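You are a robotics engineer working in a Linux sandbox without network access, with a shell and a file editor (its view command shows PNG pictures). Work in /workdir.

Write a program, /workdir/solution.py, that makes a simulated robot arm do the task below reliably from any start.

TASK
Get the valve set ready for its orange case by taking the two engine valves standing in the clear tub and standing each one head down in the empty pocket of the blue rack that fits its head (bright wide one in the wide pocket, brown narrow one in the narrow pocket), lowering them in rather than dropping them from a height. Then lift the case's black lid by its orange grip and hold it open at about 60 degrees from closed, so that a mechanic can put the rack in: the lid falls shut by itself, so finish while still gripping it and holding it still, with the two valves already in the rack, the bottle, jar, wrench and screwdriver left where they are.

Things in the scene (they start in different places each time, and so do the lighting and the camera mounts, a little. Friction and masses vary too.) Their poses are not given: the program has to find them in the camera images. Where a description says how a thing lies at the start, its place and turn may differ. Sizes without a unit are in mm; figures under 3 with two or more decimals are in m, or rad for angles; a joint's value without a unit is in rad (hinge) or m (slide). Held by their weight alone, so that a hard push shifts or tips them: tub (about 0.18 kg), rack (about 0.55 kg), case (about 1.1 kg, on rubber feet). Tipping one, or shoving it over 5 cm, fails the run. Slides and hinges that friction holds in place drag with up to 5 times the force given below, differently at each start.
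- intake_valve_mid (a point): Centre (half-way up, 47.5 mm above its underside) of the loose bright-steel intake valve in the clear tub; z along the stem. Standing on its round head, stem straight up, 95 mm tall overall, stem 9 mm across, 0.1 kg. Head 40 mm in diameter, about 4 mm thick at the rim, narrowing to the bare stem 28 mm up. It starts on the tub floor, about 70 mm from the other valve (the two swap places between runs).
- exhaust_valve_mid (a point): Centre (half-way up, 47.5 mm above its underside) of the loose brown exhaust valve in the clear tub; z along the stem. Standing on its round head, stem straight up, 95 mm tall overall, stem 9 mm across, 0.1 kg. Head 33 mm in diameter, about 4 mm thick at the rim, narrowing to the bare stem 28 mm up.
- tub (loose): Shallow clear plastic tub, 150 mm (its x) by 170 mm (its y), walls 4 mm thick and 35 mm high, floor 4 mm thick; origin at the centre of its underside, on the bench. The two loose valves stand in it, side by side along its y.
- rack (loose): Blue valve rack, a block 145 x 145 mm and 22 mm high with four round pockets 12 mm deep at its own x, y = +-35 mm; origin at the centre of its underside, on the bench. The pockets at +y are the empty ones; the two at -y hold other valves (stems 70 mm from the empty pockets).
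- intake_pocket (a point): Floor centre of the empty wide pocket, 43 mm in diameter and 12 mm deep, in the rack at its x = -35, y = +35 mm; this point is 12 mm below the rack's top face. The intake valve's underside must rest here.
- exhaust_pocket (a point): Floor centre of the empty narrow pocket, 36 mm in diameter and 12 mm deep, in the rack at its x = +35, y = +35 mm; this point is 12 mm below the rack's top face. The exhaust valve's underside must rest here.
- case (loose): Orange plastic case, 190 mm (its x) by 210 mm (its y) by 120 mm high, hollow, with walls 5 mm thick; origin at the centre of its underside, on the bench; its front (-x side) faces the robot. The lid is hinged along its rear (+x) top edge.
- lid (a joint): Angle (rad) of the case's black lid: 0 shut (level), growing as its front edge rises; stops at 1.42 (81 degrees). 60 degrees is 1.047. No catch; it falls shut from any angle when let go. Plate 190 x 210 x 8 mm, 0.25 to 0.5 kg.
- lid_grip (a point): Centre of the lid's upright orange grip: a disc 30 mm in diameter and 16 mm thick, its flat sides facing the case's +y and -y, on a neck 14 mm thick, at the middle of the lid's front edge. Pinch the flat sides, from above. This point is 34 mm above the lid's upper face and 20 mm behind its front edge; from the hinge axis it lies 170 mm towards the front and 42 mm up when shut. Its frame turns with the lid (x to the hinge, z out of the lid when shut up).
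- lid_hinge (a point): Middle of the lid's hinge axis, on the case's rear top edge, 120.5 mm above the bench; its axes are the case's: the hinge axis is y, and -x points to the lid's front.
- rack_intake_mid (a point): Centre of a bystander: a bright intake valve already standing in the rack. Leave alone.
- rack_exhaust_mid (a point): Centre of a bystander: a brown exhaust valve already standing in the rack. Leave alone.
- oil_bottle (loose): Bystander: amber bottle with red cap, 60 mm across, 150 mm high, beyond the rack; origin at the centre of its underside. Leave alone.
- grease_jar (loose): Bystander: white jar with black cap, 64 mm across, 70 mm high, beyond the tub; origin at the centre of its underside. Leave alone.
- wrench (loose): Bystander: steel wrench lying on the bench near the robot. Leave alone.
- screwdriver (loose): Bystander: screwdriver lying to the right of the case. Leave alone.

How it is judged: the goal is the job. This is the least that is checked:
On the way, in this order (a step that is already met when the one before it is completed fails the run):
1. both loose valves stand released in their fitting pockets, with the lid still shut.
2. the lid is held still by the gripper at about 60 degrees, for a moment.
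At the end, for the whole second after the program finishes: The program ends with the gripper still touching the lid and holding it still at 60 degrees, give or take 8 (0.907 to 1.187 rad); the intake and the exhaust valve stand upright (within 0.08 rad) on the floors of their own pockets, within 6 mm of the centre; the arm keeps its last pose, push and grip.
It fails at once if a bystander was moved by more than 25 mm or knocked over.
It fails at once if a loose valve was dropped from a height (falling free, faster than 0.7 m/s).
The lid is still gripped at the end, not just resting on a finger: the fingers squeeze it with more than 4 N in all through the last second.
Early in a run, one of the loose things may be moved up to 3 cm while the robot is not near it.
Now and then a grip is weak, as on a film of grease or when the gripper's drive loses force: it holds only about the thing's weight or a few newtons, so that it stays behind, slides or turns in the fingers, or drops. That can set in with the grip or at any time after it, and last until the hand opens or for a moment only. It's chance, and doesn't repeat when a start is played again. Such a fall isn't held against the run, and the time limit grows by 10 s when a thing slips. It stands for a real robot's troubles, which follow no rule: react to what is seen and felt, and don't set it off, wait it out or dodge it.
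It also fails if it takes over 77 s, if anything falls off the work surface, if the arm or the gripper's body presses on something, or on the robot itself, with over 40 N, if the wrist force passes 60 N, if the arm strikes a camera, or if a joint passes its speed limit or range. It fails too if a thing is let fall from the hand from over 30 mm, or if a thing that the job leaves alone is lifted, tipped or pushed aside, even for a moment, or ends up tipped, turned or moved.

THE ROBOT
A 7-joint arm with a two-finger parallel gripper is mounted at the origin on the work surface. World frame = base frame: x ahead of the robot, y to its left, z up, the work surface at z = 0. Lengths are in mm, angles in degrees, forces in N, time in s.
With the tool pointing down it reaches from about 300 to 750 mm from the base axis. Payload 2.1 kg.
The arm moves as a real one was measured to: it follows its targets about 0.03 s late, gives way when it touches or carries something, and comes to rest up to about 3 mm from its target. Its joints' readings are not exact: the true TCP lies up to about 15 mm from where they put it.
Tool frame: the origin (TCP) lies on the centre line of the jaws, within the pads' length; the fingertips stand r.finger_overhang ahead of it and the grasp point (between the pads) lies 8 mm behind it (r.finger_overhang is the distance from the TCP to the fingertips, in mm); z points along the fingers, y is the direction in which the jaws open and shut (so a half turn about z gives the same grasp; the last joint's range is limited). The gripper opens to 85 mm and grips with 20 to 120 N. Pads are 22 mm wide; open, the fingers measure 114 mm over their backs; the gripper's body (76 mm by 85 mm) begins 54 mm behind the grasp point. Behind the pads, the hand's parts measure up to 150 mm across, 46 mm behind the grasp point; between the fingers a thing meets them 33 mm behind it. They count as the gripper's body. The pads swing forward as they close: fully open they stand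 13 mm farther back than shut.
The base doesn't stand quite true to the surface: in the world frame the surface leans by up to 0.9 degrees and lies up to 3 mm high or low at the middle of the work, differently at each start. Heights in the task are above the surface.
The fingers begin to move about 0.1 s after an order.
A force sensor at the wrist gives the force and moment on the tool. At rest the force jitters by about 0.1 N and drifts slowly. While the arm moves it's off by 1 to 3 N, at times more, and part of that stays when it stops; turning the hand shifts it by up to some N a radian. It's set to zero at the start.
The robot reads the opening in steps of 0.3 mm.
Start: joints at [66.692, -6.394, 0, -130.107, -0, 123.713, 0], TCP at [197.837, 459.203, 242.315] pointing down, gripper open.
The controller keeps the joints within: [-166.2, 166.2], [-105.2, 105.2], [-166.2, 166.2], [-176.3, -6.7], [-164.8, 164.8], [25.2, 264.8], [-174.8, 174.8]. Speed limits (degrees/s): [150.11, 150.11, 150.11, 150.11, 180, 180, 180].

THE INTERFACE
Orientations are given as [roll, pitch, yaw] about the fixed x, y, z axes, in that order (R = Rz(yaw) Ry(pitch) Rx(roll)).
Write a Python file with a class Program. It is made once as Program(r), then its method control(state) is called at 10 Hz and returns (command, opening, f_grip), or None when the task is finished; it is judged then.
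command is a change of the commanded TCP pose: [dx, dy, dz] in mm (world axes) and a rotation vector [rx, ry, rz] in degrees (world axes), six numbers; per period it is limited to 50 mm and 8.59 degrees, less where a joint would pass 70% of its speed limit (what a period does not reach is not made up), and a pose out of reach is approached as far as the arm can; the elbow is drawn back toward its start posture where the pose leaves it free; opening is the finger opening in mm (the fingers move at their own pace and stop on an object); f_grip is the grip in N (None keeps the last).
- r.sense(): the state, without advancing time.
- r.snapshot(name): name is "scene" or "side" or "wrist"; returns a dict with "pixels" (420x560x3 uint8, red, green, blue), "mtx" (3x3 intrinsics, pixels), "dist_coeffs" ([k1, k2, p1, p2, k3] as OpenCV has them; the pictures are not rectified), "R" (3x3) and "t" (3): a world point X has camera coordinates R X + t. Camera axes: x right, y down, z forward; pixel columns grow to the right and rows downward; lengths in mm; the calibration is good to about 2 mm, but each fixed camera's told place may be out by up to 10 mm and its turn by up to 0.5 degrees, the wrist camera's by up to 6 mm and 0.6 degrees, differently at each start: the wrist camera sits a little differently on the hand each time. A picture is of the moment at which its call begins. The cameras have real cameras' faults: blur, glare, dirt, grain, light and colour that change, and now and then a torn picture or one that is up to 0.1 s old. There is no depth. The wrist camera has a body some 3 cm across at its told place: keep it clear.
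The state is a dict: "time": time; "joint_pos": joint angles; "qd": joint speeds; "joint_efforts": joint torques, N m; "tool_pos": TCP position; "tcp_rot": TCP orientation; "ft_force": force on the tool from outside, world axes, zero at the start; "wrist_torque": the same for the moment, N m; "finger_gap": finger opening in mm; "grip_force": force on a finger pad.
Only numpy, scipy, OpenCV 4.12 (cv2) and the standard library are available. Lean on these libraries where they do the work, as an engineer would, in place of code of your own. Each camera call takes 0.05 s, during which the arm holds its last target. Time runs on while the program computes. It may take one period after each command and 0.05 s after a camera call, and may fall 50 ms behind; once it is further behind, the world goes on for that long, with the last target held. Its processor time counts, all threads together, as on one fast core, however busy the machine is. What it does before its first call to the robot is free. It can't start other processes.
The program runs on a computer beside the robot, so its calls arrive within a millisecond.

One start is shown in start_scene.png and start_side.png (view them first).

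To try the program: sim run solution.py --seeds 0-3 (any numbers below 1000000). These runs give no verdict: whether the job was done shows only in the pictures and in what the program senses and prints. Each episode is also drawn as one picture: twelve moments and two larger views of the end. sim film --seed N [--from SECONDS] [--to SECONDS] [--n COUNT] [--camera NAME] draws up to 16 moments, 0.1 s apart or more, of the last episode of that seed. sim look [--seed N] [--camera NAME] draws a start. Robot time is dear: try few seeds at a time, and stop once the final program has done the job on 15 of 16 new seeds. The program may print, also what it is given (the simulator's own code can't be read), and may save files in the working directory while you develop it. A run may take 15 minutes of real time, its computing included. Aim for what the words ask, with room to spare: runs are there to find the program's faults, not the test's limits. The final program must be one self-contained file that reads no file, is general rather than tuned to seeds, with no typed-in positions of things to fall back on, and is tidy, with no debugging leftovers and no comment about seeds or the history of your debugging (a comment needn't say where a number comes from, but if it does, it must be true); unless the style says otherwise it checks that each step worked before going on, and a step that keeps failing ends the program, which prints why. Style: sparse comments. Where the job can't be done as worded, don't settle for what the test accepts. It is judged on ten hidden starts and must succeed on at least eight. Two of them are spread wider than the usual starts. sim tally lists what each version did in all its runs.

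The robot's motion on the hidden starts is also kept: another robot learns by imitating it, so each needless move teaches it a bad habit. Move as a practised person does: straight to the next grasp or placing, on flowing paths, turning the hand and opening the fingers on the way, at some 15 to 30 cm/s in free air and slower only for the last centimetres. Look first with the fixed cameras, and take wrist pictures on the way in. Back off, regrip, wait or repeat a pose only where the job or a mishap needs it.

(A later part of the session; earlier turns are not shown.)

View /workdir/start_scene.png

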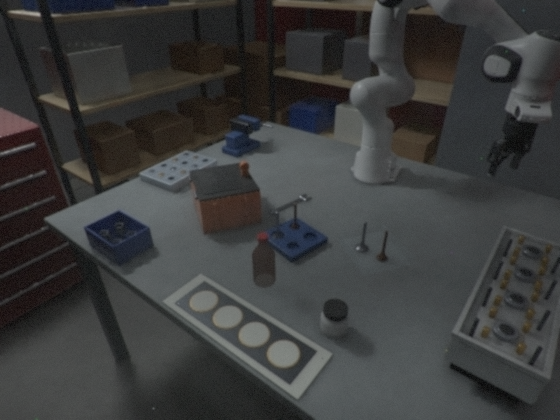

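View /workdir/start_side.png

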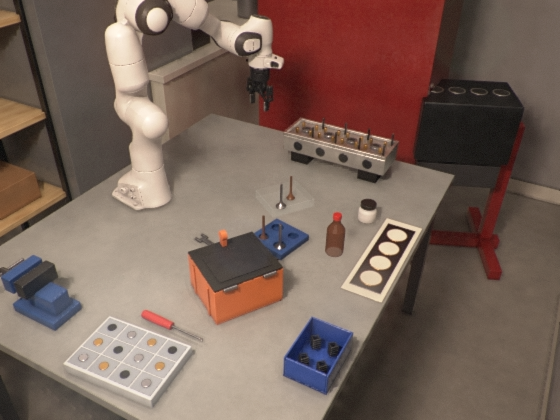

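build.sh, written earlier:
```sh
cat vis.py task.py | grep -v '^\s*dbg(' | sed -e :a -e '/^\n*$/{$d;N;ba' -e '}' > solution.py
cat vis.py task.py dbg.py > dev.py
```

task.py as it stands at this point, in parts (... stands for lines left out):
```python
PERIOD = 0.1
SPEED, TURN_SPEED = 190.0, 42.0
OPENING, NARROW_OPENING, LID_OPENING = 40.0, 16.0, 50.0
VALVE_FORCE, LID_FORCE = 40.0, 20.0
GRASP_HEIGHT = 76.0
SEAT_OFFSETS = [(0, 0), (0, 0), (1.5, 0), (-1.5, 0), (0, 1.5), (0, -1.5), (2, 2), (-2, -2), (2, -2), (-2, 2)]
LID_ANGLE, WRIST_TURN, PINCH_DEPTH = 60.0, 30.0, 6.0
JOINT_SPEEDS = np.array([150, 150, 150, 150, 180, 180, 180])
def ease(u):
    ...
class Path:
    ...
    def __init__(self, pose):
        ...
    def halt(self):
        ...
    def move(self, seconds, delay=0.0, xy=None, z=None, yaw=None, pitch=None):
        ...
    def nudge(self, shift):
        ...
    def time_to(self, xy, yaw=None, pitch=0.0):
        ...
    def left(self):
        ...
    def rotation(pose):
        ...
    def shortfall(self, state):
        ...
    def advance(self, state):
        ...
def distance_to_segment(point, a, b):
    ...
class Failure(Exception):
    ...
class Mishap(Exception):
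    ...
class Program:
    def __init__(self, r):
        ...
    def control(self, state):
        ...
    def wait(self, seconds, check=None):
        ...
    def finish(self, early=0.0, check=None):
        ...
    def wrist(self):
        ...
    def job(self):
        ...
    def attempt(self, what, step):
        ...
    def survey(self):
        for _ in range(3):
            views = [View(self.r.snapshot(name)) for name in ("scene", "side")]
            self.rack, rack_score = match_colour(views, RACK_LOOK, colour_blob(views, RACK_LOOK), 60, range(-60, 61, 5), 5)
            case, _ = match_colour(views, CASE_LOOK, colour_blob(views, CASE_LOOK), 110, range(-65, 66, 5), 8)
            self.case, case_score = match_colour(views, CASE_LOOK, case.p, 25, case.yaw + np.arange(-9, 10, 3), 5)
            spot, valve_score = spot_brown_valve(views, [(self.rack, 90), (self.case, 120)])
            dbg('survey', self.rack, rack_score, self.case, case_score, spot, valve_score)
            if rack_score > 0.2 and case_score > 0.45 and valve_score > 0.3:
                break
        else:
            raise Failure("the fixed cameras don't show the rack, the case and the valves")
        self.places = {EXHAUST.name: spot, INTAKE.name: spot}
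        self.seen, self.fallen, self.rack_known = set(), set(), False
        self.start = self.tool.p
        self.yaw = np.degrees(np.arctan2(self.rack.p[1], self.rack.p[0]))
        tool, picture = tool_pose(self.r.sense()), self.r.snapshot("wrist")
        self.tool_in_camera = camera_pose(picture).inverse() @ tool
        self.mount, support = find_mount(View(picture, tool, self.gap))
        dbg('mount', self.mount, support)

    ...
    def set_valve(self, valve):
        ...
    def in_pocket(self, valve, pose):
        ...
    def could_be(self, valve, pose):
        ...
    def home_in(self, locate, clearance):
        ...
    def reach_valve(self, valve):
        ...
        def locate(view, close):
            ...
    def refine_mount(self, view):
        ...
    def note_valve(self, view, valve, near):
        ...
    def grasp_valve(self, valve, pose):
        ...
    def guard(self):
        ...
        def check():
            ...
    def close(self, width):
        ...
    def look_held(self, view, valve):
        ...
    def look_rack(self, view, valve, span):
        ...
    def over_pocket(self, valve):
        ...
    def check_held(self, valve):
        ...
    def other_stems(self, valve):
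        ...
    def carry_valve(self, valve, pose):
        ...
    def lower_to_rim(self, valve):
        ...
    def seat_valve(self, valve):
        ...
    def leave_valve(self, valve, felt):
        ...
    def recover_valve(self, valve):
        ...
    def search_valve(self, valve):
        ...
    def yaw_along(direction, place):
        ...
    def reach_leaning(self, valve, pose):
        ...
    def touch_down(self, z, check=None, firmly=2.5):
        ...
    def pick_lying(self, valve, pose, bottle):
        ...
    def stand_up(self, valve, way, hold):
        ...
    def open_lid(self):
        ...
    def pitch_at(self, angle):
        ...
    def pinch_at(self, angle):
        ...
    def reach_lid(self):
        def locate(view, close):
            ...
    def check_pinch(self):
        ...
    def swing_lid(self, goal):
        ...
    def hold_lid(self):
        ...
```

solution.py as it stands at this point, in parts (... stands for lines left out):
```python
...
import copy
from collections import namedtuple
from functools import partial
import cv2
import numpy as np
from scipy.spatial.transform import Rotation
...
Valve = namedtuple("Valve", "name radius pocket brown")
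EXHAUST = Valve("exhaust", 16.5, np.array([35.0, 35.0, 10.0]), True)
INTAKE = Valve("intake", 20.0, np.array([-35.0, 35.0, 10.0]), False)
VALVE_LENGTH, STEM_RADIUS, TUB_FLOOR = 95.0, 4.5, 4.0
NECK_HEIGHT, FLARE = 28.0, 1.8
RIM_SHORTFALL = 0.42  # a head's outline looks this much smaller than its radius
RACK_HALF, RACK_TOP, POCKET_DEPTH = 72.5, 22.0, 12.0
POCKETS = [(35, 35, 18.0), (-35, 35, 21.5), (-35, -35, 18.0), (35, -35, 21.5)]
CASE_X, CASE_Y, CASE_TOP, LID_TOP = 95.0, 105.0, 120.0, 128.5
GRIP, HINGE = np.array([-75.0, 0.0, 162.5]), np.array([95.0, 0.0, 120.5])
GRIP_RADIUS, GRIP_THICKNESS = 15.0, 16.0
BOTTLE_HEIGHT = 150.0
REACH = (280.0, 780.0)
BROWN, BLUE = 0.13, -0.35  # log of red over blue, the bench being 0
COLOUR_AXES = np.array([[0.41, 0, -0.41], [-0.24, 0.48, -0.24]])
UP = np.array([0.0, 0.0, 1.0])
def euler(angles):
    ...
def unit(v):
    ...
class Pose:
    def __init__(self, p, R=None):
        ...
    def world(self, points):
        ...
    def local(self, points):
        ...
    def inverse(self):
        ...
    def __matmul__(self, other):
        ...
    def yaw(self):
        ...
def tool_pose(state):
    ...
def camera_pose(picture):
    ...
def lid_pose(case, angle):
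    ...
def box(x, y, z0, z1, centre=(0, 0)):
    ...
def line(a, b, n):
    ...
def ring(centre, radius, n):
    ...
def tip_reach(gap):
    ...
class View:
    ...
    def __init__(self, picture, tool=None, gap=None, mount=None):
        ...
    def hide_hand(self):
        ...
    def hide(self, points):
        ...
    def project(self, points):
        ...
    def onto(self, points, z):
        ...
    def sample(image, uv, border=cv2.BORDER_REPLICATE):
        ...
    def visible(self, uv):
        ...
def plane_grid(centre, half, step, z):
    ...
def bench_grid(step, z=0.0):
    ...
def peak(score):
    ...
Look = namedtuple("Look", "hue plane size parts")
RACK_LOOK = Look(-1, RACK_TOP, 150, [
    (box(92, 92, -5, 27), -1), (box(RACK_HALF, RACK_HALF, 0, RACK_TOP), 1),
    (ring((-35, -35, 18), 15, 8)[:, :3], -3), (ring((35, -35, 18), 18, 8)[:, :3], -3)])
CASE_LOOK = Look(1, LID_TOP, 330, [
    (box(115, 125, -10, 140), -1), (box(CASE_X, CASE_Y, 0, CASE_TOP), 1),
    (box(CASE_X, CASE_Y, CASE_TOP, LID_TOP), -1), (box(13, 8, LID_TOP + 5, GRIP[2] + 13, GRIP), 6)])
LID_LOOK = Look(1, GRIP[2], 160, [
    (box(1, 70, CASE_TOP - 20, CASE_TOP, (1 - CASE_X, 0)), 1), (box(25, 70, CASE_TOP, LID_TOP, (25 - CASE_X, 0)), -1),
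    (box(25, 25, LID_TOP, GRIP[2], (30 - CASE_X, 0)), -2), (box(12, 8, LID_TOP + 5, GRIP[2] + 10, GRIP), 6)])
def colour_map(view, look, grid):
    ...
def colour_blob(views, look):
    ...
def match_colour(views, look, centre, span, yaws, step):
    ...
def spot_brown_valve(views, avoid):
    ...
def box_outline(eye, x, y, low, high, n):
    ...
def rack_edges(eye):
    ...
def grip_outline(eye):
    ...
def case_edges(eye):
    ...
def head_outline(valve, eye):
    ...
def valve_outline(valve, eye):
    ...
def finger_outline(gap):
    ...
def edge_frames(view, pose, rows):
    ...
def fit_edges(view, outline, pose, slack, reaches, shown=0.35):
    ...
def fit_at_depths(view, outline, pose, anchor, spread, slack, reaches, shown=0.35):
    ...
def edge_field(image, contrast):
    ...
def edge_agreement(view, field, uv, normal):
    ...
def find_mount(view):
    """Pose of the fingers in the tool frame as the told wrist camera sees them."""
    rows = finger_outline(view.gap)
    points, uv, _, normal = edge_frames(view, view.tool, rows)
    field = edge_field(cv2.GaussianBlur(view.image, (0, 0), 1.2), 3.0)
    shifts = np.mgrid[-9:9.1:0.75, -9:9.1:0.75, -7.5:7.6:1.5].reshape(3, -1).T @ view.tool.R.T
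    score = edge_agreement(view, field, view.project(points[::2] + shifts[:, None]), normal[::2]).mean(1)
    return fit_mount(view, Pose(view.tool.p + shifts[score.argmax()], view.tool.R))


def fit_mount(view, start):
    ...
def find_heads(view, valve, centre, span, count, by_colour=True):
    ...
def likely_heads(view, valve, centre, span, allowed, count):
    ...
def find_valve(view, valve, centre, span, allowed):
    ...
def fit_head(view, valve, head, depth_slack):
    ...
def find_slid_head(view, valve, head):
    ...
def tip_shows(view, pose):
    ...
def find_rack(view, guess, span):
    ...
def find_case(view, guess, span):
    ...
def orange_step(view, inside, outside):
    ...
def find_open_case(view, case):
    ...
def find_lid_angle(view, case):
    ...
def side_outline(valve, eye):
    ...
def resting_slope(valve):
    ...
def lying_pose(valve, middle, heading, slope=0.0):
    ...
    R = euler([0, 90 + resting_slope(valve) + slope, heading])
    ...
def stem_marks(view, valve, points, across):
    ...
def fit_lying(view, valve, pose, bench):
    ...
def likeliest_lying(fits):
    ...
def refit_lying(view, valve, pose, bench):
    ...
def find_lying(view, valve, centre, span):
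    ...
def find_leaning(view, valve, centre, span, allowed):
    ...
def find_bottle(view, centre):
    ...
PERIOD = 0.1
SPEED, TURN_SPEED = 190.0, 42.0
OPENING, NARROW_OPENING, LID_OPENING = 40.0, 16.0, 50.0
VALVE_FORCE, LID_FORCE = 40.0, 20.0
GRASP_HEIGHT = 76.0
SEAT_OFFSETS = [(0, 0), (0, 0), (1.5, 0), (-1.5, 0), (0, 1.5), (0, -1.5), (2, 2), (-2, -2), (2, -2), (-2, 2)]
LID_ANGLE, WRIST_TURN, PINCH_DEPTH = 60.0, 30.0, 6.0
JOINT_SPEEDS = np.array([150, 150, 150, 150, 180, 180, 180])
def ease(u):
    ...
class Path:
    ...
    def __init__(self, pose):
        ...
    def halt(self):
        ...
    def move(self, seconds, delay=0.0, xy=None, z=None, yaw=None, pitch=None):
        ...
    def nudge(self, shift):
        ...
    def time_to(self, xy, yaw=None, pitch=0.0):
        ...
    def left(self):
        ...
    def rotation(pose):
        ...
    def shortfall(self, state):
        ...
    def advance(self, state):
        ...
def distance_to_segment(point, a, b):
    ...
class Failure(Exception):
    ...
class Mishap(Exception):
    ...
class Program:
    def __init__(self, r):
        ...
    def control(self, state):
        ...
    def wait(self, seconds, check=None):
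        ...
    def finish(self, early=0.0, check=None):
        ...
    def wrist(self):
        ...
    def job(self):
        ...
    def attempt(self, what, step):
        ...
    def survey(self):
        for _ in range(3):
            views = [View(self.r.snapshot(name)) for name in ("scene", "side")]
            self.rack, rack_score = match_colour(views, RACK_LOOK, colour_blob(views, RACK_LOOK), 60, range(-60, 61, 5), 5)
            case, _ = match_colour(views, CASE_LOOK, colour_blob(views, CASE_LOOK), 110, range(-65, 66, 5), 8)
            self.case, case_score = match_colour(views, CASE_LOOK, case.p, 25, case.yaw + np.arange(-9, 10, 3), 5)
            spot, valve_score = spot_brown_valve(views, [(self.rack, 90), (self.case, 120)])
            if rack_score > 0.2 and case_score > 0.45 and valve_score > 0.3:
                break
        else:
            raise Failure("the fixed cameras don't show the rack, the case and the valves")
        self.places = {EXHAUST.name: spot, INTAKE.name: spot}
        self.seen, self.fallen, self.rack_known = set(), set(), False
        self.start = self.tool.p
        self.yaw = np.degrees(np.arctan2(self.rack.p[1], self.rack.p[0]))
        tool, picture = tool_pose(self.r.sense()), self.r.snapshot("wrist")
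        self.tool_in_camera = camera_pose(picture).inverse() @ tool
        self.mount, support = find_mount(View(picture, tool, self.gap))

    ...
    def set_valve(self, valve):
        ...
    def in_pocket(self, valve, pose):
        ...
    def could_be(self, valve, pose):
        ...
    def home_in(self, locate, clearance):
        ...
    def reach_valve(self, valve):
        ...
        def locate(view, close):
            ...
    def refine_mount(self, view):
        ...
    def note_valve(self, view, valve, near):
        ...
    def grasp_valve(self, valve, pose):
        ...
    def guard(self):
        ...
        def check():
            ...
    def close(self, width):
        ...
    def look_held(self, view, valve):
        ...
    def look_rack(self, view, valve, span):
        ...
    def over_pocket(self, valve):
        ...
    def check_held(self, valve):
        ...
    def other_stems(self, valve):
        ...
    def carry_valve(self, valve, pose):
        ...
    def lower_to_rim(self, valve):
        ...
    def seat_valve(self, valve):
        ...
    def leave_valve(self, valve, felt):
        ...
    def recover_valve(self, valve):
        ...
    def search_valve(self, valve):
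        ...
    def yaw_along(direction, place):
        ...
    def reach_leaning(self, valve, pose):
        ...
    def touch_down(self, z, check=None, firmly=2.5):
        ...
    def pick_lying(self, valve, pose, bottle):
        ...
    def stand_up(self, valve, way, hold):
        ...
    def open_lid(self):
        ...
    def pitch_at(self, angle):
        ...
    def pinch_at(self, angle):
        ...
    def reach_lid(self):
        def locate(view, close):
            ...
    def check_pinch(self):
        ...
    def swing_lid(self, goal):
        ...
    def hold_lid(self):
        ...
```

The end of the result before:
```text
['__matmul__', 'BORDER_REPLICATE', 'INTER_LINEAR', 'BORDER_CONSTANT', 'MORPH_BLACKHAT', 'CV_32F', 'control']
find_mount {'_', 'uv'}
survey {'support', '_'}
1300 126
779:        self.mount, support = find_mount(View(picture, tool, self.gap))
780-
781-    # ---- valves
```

```bash
cd /workdir && sed -i 's/    points, uv, _, normal = edge_frames(view, view.tool, rows)/    points, _, _, normal = edge_frames(view, view.tool, rows)/' vis.py && sed -i "s/self.mount, support = find_mount(View(picture, tool, self.gap))/self.mount, _ = find_mount(View(picture, tool, self.gap))/; s/dbg('mount', self.mount, support)/dbg('mount', self.mount, _)/" task.py && sh build.sh && time sim run solution.py --seeds 100-103
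```

```text
seed 100: ran (22.42 s, 0.17 s of it while the program computed)
  peaks (forces smoothed over 0.04 s; joint_speed as a share of its limit): {'wrist_N': 5.14, 'joint_speed': 0.42}
  printed:
    Both valves are in the rack and the lid is held at 60 degrees.
seed 101: ran (23.02 s, 0.07 s of it while the program computed)
  peaks (forces smoothed over 0.04 s; joint_speed as a share of its limit): {'wrist_N': 4.59, 'joint_speed': 0.45}
  printed:
    Both valves are in the rack and the lid is held at 59 degrees.
seed 102: ran (23.36 s, 0.11 s of it while the program computed)
  peaks (forces smoothed over 0.04 s; joint_speed as a share of its limit): {'wrist_N': 5.66, 'joint_speed': 0.37}
  printed:
    Both valves are in the rack and the lid is held at 58 degrees.
seed 103: ran (21.87 s, 0.22 s of it while the program computed)
  peaks (forces smoothed over 0.04 s; joint_speed as a share of its limit): {'wrist_N': 6.89, 'joint_speed': 0.4}
  printed:
    Both valves are in the rack and the lid is held at 60 degrees.
seed 100 drawn, picture: /workdir/pics/film_39_100.png
seed 101 drawn, picture: /workdir/pics/film_39_101.png
seed 102 drawn, picture: /workdir/pics/film_39_102.png
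seed 103 drawn, picture: /workdir/pics/film_39_103.png
4 run

real	0m38.039s
user	0m0.034s
sys	0m0.014s
```

View /workdir/pics/film_39_100.png

View /workdir/pics/film_39_101.png

View /workdir/pics/film_39_102.png

View /workdir/pics/film_39_103.png

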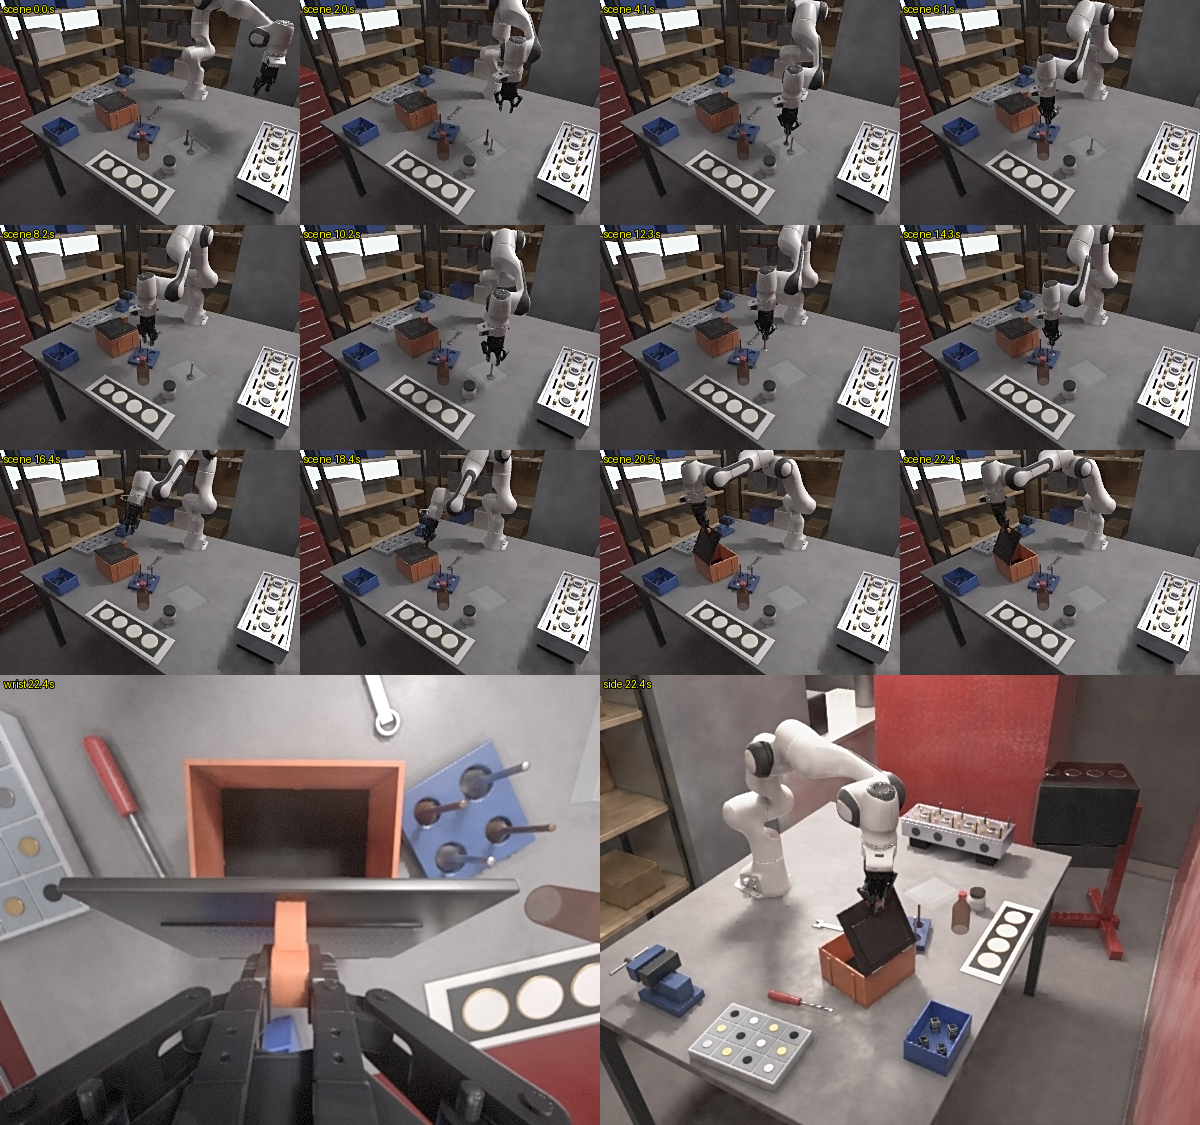

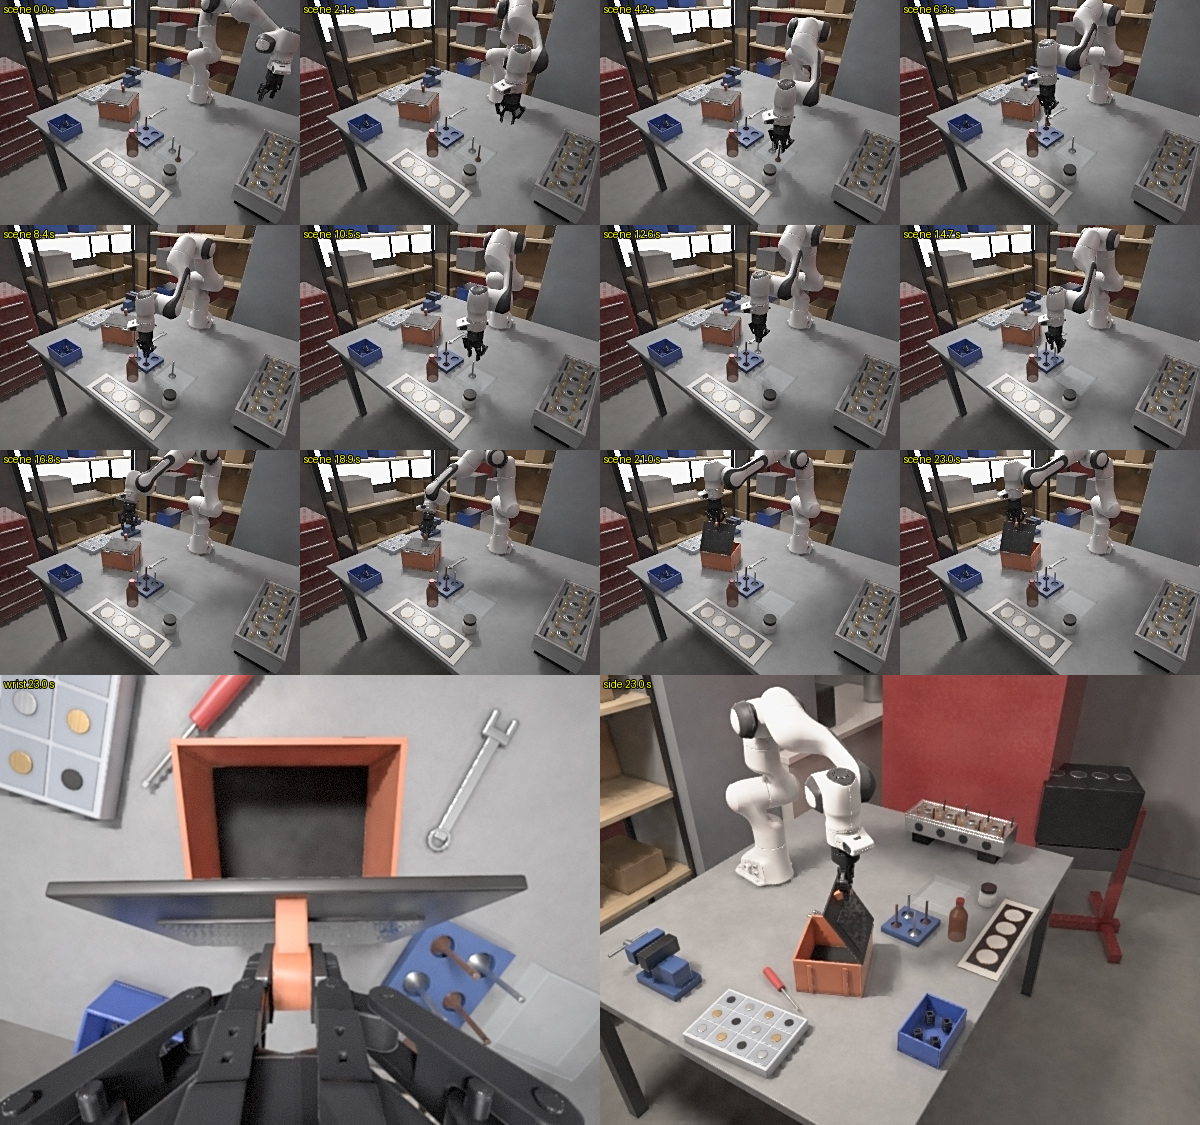

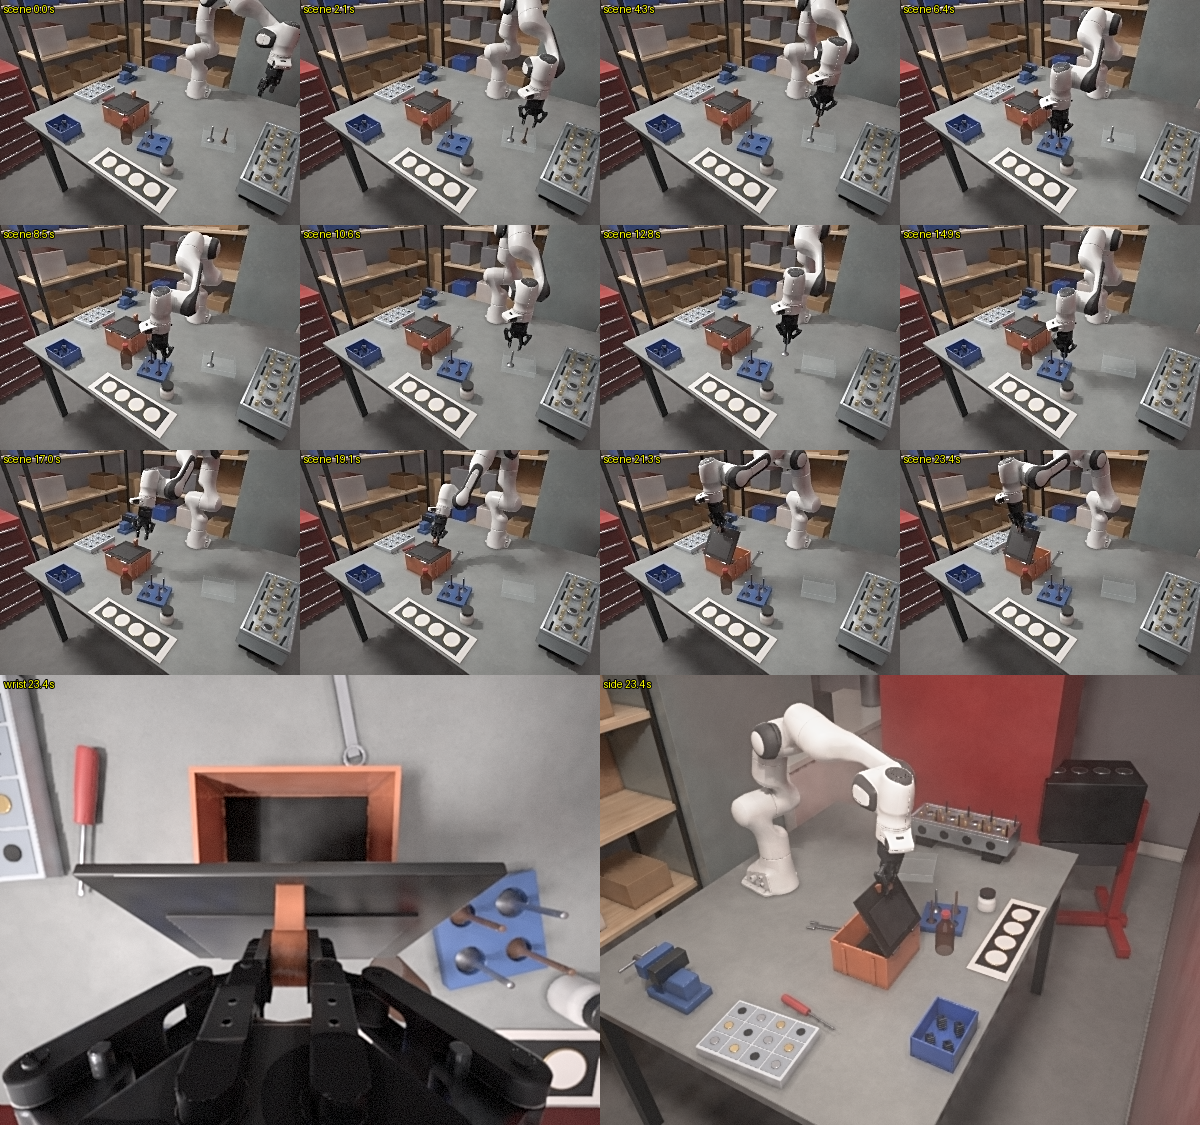

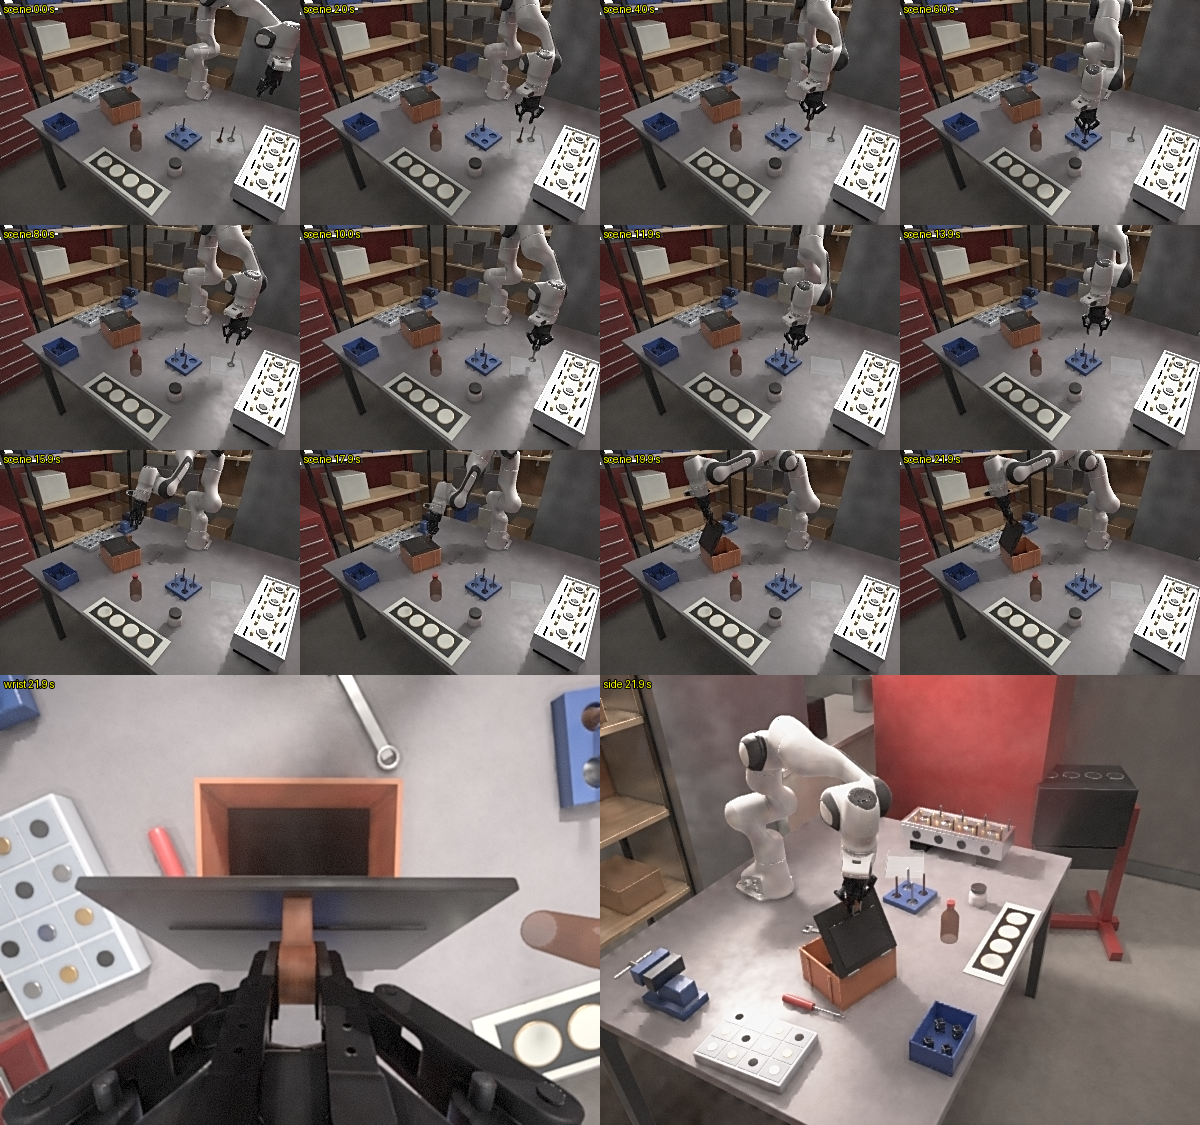

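```bash
cd /workdir && sim run solution.py --seeds 104-107; python3 - <<'E'
import pickle,numpy as np
exec(open('vis.py').read())
L=pickle.load(open('runs/r27.pkl','rb'))
for n,p,st,m in L['raw'][:3]:
    if n=='wrist': print(tool_pose(st).local(camera_pose(p).p))
E
```

```text
seed 104: ran (23.13 s, 0.08 s of it while the program computed)
  peaks (forces smoothed over 0.04 s; joint_speed as a share of its limit): {'wrist_N': 4.98, 'joint_speed': 0.31}
  printed:
    Both valves are in the rack and the lid is held at 59 degrees.
seed 105: ran (23.97 s, 0.07 s of it while the program computed)
  peaks (forces smoothed over 0.04 s; joint_speed as a share of its limit): {'wrist_N': 6.48, 'joint_speed': 0.42}
  printed:
    Both valves are in the rack and the lid is held at 58 degrees.
seed 106: ran (22.81 s, 0.06 s of it while the program computed)
  peaks (forces smoothed over 0.04 s; joint_speed as a share of its limit): {'wrist_N': 6.67, 'joint_speed': 0.42}
  printed:
    Both valves are in the rack and the lid is held at 58 degrees.
seed 107: ran (22.61 s, 0.06 s of it while the program computed)
  peaks (forces smoothed over 0.04 s; joint_speed as a share of its limit): {'wrist_N': 5.33, 'joint_speed': 0.4}
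  printed:
    Both valves are in the rack and the lid is held at 59 degrees.
seed 104 drawn, picture: /workdir/pics/film_43_104.png
seed 105 drawn, picture: /workdir/pics/film_43_105.png
seed 106 drawn, picture: /workdir/pics/film_43_106.png
seed 107 drawn, picture: /workdir/pics/film_43_107.png
4 run
[ -70.50280309   -4.44975663 -131.26708849]
```

View /workdir/pics/film_43_104.png

View /workdir/pics/film_43_105.png

View /workdir/pics/film_43_106.png

View /workdir/pics/film_43_107.png

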